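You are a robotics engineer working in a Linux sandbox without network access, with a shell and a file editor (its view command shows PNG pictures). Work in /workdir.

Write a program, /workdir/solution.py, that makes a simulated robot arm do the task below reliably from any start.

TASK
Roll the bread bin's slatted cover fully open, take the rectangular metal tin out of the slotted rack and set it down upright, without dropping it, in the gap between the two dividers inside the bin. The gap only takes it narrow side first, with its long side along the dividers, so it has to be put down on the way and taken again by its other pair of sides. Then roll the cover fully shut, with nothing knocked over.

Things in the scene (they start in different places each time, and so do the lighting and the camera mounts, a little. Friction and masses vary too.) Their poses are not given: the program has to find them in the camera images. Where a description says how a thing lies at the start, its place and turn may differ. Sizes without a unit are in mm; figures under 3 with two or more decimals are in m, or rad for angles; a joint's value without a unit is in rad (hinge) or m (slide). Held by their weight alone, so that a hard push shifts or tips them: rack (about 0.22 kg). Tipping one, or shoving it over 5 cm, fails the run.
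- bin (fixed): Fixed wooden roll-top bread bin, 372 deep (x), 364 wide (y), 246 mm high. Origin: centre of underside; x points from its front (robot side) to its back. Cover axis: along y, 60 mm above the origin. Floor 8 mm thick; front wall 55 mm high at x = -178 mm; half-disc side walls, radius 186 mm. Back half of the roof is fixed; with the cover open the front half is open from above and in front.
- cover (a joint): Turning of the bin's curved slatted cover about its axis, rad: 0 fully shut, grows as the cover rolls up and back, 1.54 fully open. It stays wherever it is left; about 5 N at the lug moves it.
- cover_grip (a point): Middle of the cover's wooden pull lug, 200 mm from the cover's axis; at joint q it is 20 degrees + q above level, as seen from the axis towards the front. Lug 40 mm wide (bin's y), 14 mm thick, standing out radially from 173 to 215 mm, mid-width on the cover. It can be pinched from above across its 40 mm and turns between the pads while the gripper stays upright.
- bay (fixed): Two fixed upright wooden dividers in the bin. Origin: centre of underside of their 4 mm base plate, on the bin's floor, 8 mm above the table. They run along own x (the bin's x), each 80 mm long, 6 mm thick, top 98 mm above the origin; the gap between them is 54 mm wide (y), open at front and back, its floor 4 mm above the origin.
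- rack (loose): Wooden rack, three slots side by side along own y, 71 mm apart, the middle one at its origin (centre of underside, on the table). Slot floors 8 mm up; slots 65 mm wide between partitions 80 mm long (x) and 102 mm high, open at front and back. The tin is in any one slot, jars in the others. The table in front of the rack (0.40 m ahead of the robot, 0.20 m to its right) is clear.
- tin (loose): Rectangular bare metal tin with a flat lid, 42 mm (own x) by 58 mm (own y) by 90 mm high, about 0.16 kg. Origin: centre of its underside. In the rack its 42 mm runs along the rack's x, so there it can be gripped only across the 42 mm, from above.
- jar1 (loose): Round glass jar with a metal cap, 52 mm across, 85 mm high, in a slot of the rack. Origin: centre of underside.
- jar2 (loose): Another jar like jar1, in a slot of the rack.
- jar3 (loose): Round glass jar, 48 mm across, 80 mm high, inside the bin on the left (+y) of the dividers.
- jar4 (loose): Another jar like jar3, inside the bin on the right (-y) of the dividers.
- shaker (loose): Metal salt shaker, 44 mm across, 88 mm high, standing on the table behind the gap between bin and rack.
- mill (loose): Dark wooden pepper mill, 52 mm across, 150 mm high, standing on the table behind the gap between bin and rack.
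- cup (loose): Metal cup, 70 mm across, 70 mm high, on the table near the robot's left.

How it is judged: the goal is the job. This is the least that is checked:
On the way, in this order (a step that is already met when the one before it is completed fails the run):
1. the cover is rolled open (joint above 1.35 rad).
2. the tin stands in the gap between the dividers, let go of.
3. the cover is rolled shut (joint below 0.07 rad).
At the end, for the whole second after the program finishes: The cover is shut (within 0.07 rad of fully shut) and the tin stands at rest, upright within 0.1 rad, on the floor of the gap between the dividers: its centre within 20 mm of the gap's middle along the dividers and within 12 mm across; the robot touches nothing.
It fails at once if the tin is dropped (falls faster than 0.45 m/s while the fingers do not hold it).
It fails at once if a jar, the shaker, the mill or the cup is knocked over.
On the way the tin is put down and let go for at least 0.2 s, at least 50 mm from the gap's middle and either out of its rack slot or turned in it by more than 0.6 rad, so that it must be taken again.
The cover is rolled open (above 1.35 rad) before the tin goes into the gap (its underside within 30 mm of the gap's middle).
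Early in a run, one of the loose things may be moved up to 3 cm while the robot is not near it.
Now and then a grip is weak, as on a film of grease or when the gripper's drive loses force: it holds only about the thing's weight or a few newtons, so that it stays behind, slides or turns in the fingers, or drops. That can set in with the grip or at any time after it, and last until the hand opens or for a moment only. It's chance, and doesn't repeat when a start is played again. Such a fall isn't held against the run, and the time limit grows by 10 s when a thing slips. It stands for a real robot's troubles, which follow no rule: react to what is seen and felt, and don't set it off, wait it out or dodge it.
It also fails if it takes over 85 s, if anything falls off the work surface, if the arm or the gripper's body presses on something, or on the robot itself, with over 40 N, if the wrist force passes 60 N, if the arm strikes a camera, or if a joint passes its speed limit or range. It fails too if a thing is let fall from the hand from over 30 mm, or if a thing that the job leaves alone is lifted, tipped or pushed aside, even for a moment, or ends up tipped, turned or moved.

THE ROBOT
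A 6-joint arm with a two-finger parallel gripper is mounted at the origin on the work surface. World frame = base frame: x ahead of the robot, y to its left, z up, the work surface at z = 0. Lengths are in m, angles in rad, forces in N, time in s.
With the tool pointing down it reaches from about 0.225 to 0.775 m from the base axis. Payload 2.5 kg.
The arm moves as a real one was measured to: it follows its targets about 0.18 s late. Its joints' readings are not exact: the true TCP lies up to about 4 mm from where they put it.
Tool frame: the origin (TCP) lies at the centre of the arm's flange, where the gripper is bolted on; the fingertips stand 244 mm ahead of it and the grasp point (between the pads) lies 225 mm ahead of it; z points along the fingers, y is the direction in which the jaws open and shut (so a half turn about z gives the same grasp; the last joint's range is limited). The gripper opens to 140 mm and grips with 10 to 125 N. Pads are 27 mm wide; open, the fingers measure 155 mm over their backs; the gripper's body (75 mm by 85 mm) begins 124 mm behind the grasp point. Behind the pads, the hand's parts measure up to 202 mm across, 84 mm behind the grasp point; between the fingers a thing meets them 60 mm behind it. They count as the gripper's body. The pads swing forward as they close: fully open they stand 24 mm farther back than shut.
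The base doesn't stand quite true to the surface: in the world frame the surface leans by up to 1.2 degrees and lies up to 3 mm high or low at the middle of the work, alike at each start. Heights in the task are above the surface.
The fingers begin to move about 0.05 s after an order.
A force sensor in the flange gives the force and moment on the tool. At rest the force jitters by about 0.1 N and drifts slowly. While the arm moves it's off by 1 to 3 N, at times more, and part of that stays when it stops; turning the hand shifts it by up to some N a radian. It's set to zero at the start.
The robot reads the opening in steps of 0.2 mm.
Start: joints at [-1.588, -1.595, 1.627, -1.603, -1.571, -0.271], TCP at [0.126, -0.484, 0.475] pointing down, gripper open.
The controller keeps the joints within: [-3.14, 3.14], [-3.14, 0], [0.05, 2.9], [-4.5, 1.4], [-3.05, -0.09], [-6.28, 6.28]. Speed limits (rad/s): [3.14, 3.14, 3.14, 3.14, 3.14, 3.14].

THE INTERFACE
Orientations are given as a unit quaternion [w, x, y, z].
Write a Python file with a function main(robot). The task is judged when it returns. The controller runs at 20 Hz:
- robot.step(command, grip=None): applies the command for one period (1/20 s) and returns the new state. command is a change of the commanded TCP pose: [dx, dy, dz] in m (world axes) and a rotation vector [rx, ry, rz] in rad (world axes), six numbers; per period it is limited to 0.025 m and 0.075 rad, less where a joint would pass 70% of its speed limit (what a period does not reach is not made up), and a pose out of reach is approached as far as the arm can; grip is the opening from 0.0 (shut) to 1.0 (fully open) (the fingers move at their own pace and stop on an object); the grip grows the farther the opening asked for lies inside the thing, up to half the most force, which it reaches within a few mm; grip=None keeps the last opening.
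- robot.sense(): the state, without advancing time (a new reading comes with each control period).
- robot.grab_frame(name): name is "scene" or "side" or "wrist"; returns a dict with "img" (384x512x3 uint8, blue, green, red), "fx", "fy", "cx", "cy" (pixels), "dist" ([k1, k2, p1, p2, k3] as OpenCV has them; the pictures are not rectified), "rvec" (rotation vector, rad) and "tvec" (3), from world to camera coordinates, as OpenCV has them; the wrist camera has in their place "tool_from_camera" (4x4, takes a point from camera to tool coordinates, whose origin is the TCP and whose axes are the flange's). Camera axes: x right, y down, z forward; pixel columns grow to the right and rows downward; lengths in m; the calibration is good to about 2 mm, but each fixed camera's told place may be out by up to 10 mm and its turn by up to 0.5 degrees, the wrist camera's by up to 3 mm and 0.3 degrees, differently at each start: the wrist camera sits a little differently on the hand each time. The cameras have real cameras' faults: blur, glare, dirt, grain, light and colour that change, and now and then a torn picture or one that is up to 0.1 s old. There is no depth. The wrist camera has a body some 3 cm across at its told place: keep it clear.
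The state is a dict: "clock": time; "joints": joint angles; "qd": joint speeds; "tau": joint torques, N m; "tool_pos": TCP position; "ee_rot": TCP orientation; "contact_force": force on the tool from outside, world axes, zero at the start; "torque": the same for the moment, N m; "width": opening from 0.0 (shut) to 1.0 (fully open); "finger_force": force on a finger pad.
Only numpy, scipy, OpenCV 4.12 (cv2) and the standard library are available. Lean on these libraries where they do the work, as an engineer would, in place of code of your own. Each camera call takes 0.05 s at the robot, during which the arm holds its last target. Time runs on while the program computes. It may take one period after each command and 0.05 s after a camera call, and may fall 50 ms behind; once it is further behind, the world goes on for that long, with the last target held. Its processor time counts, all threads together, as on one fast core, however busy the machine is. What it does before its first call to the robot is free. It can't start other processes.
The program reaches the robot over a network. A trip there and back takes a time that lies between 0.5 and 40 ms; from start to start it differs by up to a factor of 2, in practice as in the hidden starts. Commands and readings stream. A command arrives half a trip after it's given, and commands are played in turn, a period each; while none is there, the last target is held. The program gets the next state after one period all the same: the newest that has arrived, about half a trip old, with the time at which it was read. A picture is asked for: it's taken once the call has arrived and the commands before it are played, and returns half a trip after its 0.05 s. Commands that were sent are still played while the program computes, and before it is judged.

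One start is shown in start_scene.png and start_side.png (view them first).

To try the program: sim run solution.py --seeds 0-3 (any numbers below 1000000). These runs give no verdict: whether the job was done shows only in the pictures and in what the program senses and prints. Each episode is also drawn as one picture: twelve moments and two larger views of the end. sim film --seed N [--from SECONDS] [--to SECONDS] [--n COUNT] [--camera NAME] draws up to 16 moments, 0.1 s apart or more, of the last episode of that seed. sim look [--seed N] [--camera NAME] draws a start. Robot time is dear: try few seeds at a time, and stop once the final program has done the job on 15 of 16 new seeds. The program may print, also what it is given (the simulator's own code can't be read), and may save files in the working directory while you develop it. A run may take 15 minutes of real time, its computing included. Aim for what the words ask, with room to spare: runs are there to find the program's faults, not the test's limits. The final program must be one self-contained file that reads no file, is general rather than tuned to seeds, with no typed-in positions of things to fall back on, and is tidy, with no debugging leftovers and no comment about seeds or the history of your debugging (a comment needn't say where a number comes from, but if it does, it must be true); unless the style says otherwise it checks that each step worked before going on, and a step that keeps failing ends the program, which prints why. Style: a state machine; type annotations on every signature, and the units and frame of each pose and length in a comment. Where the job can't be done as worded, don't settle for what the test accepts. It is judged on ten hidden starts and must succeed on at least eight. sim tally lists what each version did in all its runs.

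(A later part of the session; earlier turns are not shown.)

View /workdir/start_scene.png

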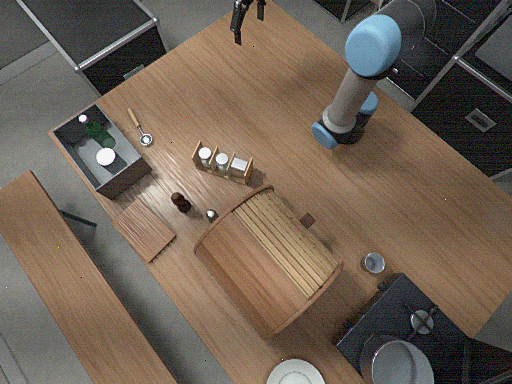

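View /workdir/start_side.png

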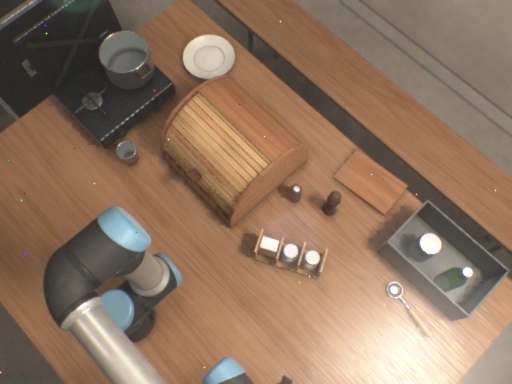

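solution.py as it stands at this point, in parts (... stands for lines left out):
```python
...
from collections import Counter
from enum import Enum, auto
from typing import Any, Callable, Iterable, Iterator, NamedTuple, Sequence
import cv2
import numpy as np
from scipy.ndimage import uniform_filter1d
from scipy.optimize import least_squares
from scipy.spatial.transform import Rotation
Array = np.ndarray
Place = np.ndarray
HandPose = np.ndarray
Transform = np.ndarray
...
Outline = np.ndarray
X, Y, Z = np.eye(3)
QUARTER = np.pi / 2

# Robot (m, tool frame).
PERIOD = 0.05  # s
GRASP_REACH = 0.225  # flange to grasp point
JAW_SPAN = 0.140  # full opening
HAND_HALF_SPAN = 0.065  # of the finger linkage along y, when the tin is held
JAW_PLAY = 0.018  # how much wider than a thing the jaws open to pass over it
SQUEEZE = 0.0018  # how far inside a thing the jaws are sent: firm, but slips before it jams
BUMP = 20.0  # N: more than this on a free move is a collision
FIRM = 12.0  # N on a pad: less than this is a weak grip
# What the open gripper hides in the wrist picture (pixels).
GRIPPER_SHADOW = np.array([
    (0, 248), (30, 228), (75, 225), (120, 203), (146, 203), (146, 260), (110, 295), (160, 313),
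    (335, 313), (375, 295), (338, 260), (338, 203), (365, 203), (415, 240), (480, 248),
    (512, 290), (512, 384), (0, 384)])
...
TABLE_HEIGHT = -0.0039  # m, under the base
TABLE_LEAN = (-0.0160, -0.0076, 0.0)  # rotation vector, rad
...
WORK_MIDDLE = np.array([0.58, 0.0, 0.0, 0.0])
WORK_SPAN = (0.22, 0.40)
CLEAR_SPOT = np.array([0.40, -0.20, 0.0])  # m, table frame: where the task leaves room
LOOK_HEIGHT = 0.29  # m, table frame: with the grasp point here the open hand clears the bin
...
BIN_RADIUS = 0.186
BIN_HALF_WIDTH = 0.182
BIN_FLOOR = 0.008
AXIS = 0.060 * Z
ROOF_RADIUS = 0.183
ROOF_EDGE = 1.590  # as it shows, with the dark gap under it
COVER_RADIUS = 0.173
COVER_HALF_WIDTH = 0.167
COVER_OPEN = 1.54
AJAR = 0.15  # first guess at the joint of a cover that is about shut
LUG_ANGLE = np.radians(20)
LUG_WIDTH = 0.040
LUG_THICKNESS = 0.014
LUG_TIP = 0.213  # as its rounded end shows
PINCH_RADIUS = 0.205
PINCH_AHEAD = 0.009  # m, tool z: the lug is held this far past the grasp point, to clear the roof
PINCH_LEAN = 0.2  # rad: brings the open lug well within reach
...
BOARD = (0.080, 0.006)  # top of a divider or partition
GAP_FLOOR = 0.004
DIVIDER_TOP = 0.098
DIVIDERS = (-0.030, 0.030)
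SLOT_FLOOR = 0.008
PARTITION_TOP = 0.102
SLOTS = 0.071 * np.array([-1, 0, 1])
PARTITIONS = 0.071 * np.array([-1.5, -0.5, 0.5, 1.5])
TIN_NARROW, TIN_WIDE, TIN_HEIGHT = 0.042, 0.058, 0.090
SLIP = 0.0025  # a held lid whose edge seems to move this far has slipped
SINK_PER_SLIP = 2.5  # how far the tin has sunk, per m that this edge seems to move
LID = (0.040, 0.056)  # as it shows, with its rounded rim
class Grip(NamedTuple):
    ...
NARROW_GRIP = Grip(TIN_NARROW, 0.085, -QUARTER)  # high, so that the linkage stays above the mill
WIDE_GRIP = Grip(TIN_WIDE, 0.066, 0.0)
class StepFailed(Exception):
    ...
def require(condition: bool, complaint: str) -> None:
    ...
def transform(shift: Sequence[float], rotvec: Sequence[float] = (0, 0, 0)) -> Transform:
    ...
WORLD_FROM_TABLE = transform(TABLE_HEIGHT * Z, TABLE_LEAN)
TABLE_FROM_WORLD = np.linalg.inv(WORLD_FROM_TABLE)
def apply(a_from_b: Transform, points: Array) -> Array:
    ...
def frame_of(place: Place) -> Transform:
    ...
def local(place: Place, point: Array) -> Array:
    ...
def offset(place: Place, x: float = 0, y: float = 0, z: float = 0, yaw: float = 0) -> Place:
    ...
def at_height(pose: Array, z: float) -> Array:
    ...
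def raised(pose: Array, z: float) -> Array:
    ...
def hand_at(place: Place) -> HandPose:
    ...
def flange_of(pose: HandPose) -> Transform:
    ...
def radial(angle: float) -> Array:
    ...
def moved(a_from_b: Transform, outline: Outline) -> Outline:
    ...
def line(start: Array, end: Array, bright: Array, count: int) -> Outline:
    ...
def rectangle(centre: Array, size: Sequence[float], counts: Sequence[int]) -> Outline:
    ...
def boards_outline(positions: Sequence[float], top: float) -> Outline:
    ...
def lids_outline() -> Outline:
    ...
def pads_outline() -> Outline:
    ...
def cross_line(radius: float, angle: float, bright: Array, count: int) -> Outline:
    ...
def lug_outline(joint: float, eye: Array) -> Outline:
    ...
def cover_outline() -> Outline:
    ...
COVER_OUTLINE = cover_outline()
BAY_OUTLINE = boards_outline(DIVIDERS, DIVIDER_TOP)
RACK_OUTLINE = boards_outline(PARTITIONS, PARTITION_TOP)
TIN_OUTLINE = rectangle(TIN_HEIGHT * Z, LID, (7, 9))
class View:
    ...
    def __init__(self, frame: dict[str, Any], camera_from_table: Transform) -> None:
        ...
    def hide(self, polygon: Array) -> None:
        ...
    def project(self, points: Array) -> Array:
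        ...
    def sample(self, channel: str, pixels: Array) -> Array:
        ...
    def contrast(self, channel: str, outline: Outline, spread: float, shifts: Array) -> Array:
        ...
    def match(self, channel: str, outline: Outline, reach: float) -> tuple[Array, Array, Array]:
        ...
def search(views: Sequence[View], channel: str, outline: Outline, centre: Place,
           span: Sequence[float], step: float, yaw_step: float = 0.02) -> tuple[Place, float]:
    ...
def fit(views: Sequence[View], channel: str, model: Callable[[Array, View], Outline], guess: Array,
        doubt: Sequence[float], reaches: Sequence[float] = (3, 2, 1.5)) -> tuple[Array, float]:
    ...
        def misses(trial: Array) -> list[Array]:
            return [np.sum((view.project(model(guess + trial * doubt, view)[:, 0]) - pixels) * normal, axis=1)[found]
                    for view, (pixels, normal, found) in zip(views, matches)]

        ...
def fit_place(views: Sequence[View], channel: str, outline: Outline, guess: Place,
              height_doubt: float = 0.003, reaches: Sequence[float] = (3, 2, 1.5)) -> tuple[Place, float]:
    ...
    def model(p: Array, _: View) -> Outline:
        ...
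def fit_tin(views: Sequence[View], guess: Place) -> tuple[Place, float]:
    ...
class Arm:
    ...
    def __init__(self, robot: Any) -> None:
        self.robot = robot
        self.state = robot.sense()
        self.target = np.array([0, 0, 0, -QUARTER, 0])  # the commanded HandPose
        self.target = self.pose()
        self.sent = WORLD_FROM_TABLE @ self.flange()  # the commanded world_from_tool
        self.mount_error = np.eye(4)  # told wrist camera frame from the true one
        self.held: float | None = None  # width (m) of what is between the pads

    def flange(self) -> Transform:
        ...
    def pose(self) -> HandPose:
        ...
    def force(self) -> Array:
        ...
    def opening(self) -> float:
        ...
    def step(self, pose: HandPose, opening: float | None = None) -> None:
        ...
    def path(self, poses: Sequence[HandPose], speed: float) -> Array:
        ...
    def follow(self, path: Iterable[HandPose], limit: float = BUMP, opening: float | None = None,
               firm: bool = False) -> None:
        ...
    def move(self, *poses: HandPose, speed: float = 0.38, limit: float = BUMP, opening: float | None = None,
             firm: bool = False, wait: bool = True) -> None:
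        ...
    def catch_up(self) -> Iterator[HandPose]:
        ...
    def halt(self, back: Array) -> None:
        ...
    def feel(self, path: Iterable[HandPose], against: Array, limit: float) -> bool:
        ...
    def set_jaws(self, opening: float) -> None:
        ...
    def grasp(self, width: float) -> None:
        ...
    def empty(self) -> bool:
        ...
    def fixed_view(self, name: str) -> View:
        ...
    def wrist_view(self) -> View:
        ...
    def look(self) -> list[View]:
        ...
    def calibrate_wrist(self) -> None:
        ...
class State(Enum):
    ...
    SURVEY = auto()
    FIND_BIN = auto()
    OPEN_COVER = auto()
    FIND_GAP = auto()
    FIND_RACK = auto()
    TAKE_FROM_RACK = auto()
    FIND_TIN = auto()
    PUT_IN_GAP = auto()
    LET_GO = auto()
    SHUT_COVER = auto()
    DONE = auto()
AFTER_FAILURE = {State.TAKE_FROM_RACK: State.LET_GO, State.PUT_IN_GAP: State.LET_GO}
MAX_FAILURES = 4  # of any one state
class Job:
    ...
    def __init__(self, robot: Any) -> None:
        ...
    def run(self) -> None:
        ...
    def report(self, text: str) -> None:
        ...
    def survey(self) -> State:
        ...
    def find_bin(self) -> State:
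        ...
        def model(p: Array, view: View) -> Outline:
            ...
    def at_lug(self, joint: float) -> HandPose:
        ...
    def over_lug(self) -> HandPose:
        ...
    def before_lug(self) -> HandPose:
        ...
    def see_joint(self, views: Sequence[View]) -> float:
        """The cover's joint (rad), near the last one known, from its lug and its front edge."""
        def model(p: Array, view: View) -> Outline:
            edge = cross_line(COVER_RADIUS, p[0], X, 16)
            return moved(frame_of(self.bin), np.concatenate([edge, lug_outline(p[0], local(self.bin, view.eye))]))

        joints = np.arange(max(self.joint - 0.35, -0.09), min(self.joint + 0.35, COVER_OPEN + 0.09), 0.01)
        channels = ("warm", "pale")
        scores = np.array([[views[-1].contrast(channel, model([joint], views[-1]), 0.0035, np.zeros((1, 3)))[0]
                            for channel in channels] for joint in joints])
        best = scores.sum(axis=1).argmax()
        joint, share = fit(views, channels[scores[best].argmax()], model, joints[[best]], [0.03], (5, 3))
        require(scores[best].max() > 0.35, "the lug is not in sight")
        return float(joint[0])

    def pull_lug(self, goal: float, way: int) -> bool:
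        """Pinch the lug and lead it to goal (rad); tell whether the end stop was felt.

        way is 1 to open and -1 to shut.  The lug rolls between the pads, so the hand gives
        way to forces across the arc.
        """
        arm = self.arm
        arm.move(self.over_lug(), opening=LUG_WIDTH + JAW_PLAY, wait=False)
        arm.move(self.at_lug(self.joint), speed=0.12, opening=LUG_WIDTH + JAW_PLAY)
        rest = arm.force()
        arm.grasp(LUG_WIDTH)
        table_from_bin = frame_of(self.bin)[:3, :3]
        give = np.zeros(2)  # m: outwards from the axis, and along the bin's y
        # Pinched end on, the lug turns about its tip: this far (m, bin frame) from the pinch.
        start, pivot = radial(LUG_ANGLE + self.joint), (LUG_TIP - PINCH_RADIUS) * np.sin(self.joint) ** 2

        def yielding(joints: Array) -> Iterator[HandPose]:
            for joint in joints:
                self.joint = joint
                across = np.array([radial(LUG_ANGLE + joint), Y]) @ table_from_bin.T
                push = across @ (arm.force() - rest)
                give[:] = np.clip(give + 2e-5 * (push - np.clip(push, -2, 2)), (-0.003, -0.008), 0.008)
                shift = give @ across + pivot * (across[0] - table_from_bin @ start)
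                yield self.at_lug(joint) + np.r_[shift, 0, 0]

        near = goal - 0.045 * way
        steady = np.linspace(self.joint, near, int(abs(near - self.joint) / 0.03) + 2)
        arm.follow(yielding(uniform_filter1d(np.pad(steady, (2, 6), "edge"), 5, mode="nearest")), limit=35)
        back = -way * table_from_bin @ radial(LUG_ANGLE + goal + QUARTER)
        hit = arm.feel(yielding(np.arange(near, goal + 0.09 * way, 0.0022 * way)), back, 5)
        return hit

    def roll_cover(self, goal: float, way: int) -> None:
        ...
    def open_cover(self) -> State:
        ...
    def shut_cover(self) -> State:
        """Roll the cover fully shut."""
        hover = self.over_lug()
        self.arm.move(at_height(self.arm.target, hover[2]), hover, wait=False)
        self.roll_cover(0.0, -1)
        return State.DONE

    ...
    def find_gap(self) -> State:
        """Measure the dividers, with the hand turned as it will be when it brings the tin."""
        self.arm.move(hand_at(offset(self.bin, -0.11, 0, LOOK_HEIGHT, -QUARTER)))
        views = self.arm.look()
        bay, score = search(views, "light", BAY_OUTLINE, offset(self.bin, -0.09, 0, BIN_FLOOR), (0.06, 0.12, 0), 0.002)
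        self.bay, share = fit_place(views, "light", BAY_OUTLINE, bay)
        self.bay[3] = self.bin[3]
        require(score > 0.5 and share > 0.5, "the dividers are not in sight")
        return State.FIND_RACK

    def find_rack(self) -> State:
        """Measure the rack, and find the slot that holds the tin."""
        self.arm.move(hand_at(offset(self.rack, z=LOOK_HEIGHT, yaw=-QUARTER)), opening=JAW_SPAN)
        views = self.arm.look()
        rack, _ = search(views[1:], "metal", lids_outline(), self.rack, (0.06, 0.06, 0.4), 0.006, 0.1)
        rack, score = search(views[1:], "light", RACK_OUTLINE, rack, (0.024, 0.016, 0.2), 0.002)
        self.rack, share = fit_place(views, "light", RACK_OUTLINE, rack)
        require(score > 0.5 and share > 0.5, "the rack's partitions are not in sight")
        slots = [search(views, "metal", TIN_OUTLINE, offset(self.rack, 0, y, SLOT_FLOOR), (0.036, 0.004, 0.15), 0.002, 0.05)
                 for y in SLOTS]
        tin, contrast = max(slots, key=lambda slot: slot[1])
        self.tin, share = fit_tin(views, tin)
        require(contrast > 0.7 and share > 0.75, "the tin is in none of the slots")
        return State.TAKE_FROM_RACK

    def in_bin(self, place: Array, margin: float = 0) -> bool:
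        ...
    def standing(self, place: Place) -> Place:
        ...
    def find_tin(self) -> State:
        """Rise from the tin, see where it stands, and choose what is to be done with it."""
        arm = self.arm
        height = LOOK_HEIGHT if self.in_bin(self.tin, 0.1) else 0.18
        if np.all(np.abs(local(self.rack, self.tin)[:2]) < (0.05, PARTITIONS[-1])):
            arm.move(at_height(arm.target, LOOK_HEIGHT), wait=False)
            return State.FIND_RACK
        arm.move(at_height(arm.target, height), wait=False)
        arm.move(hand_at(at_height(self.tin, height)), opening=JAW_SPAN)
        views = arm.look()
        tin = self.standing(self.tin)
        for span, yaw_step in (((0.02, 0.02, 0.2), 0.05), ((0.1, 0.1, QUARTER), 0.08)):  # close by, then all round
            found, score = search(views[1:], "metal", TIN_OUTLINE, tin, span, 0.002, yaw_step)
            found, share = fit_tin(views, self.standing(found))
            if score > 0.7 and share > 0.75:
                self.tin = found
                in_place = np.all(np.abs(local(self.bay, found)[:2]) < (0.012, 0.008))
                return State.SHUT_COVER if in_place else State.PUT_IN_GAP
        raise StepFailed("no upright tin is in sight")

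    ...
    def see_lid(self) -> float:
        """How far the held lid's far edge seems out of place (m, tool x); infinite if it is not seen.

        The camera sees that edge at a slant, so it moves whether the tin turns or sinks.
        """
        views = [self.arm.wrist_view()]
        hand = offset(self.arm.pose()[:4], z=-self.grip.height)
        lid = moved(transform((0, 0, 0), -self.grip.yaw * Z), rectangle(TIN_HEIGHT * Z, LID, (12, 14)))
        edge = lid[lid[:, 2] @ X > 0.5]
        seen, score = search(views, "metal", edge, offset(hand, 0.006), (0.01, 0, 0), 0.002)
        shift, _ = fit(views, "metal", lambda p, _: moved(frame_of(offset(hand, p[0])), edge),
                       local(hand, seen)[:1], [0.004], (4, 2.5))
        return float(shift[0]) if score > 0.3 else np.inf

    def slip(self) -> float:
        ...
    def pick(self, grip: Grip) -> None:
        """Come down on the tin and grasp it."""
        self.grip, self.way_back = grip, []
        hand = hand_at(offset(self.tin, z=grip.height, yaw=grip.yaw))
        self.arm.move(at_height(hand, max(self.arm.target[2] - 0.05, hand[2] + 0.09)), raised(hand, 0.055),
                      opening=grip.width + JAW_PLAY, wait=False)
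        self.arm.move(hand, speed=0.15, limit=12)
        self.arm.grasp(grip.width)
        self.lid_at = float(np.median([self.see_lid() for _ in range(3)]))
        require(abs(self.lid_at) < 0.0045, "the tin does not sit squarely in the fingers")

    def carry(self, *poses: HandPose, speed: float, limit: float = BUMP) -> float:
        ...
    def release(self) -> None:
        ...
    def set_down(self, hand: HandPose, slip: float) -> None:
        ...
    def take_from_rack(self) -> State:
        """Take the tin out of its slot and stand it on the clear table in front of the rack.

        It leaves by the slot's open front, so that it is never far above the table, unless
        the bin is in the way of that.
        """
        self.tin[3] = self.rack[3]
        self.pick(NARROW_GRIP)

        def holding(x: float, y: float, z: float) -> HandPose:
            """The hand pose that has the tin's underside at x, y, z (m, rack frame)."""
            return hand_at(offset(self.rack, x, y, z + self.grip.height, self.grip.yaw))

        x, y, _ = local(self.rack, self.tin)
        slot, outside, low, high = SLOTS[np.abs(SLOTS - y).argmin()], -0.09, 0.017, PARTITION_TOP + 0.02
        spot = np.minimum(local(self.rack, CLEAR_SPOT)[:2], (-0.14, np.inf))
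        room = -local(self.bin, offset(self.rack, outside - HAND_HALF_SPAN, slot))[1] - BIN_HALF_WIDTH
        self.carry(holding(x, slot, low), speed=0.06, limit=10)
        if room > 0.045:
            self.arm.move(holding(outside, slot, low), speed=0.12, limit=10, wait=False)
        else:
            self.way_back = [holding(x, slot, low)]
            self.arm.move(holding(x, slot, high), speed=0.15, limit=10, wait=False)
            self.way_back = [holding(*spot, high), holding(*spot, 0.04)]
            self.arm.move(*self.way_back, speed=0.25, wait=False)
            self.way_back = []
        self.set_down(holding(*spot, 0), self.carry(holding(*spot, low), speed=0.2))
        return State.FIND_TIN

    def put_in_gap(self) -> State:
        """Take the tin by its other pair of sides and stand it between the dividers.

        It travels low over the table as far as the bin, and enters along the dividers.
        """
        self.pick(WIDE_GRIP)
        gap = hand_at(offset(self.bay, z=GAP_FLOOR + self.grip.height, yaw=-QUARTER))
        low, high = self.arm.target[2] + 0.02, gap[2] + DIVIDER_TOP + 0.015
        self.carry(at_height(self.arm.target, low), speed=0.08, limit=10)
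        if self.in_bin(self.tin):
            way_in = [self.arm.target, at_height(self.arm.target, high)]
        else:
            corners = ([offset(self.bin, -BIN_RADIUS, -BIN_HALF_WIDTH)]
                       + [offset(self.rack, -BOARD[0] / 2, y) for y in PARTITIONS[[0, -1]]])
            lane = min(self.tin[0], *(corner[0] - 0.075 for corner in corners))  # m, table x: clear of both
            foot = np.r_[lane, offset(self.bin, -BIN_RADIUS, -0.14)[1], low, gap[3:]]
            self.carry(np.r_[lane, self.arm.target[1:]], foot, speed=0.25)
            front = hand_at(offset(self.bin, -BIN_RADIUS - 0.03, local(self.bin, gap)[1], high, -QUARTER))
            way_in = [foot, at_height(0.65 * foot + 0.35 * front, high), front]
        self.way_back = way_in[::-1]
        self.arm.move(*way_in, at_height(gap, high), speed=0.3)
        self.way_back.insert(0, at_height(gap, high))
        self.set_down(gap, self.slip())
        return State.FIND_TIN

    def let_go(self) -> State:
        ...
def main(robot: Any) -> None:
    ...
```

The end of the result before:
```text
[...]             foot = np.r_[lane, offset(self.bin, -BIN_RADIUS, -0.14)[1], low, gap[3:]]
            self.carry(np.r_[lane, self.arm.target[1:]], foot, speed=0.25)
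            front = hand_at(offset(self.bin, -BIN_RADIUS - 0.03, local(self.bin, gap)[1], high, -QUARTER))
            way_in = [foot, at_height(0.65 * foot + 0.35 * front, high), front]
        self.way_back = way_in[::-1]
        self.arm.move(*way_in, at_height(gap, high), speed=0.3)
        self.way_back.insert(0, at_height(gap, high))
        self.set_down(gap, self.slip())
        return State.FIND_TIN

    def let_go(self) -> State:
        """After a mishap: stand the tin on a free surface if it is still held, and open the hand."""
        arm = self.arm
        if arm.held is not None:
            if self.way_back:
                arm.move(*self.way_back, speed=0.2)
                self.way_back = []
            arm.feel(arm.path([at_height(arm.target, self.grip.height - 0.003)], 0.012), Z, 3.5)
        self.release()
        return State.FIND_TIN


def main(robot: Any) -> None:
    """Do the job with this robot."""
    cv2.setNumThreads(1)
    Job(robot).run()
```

```bash
cd /workdir && cat ed.py && cat > tidy.py <<'EOF'
s = open('solution.py').read()
def rep(a, b):
    global s
    assert s.count(a) == 1, (s.count(a), a)
    s = s.replace(a, b)
rep("are sent: firm, but slips before it jams", "are sent: well short of their full force")
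rep('''            return [np.sum((view.project(model(guess + trial * doubt, view)[:, 0]) - pixels) * normal, axis=1)[found]
                    for view, (pixels, normal, found) in zip(views, matches)]
''', '''            """For each view, how far (pixels) the outline lies from the edges that were found."""
            drawn = [view.project(model(guess + trial * doubt, view)[:, 0]) for view in views]
            return [np.sum((outline - pixels) * normal, axis=1)[found]
                    for outline, (pixels, normal, found) in zip(drawn, matches)]
''')
rep('''        bay, score = search(views, "light", BAY_OUTLINE, offset(self.bin, -0.09, 0, BIN_FLOOR), (0.06, 0.12, 0), 0.002)
''', '''        open_half = offset(self.bin, -0.09, 0, BIN_FLOOR)  # Place: middle of the floor that is in sight
        bay, score = search(views, "light", BAY_OUTLINE, open_half, (0.06, 0.12, 0), 0.002)
''')
rep('''        slots = [search(views, "metal", TIN_OUTLINE, offset(self.rack, 0, y, SLOT_FLOOR), (0.036, 0.004, 0.15), 0.002, 0.05)
                 for y in SLOTS]
''', '''        slots = [search(views, "metal", TIN_OUTLINE, offset(self.rack, 0, y, SLOT_FLOOR),
                        (0.036, 0.004, 0.15), 0.002, 0.05) for y in SLOTS]
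''')
rep("joint, share = fit(views, channels", "joint, _ = fit(views, channels")
rep('''        hit = arm.feel(yielding(np.arange(near, goal + 0.09 * way, 0.0022 * way)), back, 5)
        return hit
''', '''        return arm.feel(yielding(np.arange(near, goal + 0.09 * way, 0.0022 * way)), back, 5)
''')
rep('''        self.target = np.array([0, 0, 0, -QUARTER, 0])  # the commanded HandPose
        self.target = self.pose()
''', '''        self.target = np.array([0, 0, 0, -QUARTER, 0])  # pose() keeps its yaw within half a turn of this
        self.target = self.pose()  # the commanded HandPose
''')
rep("        near = goal - 0.045 * way\n", "        near = goal - 0.045 * way  # rad: from here on the end stop is felt for\n")
rep("radial(LUG_ANGLE + goal + QUARTER)\n", "radial(LUG_ANGLE + goal + QUARTER)  # the stop's push, table frame\n")
rep("        hover = self.over_lug()\n", "        hover: HandPose = self.over_lug()\n")
rep("if self.in_bin(self.tin, 0.1) else 0.18\n", "if self.in_bin(self.tin, 0.1) else 0.18  # m, table frame\n")
rep("        hand = offset(self.arm.pose()[:4], z=-self.grip.height)\n", "        hand = offset(self.arm.pose()[:4], z=-self.grip.height)  # Place: under the tin, turned as the tool\n")
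rep("        hand = hand_at(offset(self.tin, z=grip.height, yaw=grip.yaw))\n", "        hand: HandPose = hand_at(offset(self.tin, z=grip.height, yaw=grip.yaw))\n")
rep('''        x, y, _ = local(self.rack, self.tin)
        slot, outside, low, high = SLOTS[np.abs(SLOTS - y).argmin()], -0.09, 0.017, PARTITION_TOP + 0.02
        spot = np.minimum(local(self.rack, CLEAR_SPOT)[:2], (-0.14, np.inf))
''', '''        # Where the tin goes (m, rack frame): its slot's y, the x at which it is out of the slot,
        # its heights just off the slot's floor and over the partitions, and where it is put down.
        x, y, _ = local(self.rack, self.tin)
        slot, outside, low, high = SLOTS[np.abs(SLOTS - y).argmin()], -0.09, 0.017, PARTITION_TOP + 0.02
        spot = np.minimum(local(self.rack, CLEAR_SPOT)[:2], (-0.14, np.inf))
        # From the hand to the bin's side as the tin leaves the slot (m, bin y).
''')
rep('''        gap = hand_at(offset(self.bay, z=GAP_FLOOR + self.grip.height, yaw=-QUARTER))
''', '''        gap: HandPose = hand_at(offset(self.bay, z=GAP_FLOOR + self.grip.height, yaw=-QUARTER))
        # Heights of the grasp point (m, table frame) with the tin just off the table, and over the dividers.
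''')
rep('''            corners = ([offset(self.bin, -BIN_RADIUS, -BIN_HALF_WIDTH)]
''', '''            # The front corners of the bin and the rack (Places), then the way past them (HandPoses).
            corners = ([offset(self.bin, -BIN_RADIUS, -BIN_HALF_WIDTH)]
''')
open('solution.py', 'w').write(s)
EOF
python3 tidy.py && python3 -m py_compile solution.py; awk 'length>115{print FILENAME": "FNR": "length}' solution.py; python3 -m pyflakes solution.py 2>&1 | head; grep -n "seed\|DBG" solution.py; sim run solution.py --seeds 100-103
```

```text
s=open('solution.py').read()
def rep(a,b):
    global s
    assert a in s,a
    s=s.replace(a,b)
def between(a,b,t):
    global s
    i=s.index(a);j=s.index(b,i);s=s[:i]+t+s[j:]
def save(): open('solution.py','w').write(s)
seed 100: ran (45.63 s, 0.4 s of it while the program computed)
  peaks (forces smoothed over 0.04 s; joint_speed as a share of its limit): {'wrist_N': 18.05, 'joint_speed': 0.59}
  printed:
      0.0 s  SURVEY
      0.0 s  FIND_BIN
      5.2 s  OPEN_COVER
     12.8 s  FIND_GAP
     14.8 s  FIND_RACK
     16.8 s  TAKE_FROM_RACK
     23.7 s  FIND_TIN
     26.1 s  PUT_IN_GAP
     34.6 s  FIND_TIN
     36.0 s  SHUT_COVER
     44.3 s  done: the tin stands in the gap and the cover is shut
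seed 101: ran (45.31 s, 0.42 s of it while the program computed)
  peaks (forces smoothed over 0.04 s; joint_speed as a share of its limit): {'wrist_N': 13.37, 'joint_speed': 0.62}
  printed:
      0.0 s  SURVEY
      0.0 s  FIND_BIN
      5.1 s  OPEN_COVER
     12.5 s  FIND_GAP
     14.4 s  FIND_RACK
     16.4 s  TAKE_FROM_RACK
     22.8 s  FIND_TIN
     25.2 s  PUT_IN_GAP
     34.2 s  FIND_TIN
     35.6 s  SHUT_COVER
     44.0 s  done: the tin stands in the gap and the cover is shut
seed 102: ran (45.37 s, 0.42 s of it while the program computed)
  peaks (forces smoothed over 0.04 s; joint_speed as a share of its limit): {'wrist_N': 18.32, 'joint_speed': 0.57}
  printed:
      0.0 s  SURVEY
      0.0 s  FIND_BIN
      5.0 s  OPEN_COVER
     12.4 s  FIND_GAP
     14.3 s  FIND_RACK
     16.4 s  TAKE_FROM_RACK
     22.8 s  FIND_TIN
     25.1 s  PUT_IN_GAP
     34.3 s  FIND_TIN
     35.6 s  SHUT_COVER
     44.1 s  done: the tin stands in the gap and the cover is shut
seed 103: ran (44.28 s, 0.43 s of it while the program computed)
  peaks (forces smoothed over 0.04 s; joint_speed as a share of its limit): {'wrist_N': 16.55, 'joint_speed': 0.6}
  printed:
      0.0 s  SURVEY
      0.0 s  FIND_BIN
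      5.0 s  OPEN_COVER
     11.8 s  FIND_GAP
     13.8 s  FIND_RACK
     15.7 s  TAKE_FROM_RACK
     22.2 s  FIND_TIN
     24.6 s  PUT_IN_GAP
     33.1 s  FIND_TIN
     34.5 s  SHUT_COVER
     43.0 s  done: the tin stands in the gap and the cover is shut
seed 100 drawn, picture: /workdir/pics/film_29_100.png
seed 101 drawn, picture: /workdir/pics/film_29_101.png
seed 102 drawn, picture: /workdir/pics/film_29_102.png
seed 103 drawn, picture: /workdir/pics/film_29_103.png
4 run
```

View /workdir/pics/film_29_100.png

View /workdir/pics/film_29_101.png

View /workdir/pics/film_29_102.png

View /workdir/pics/film_29_103.png

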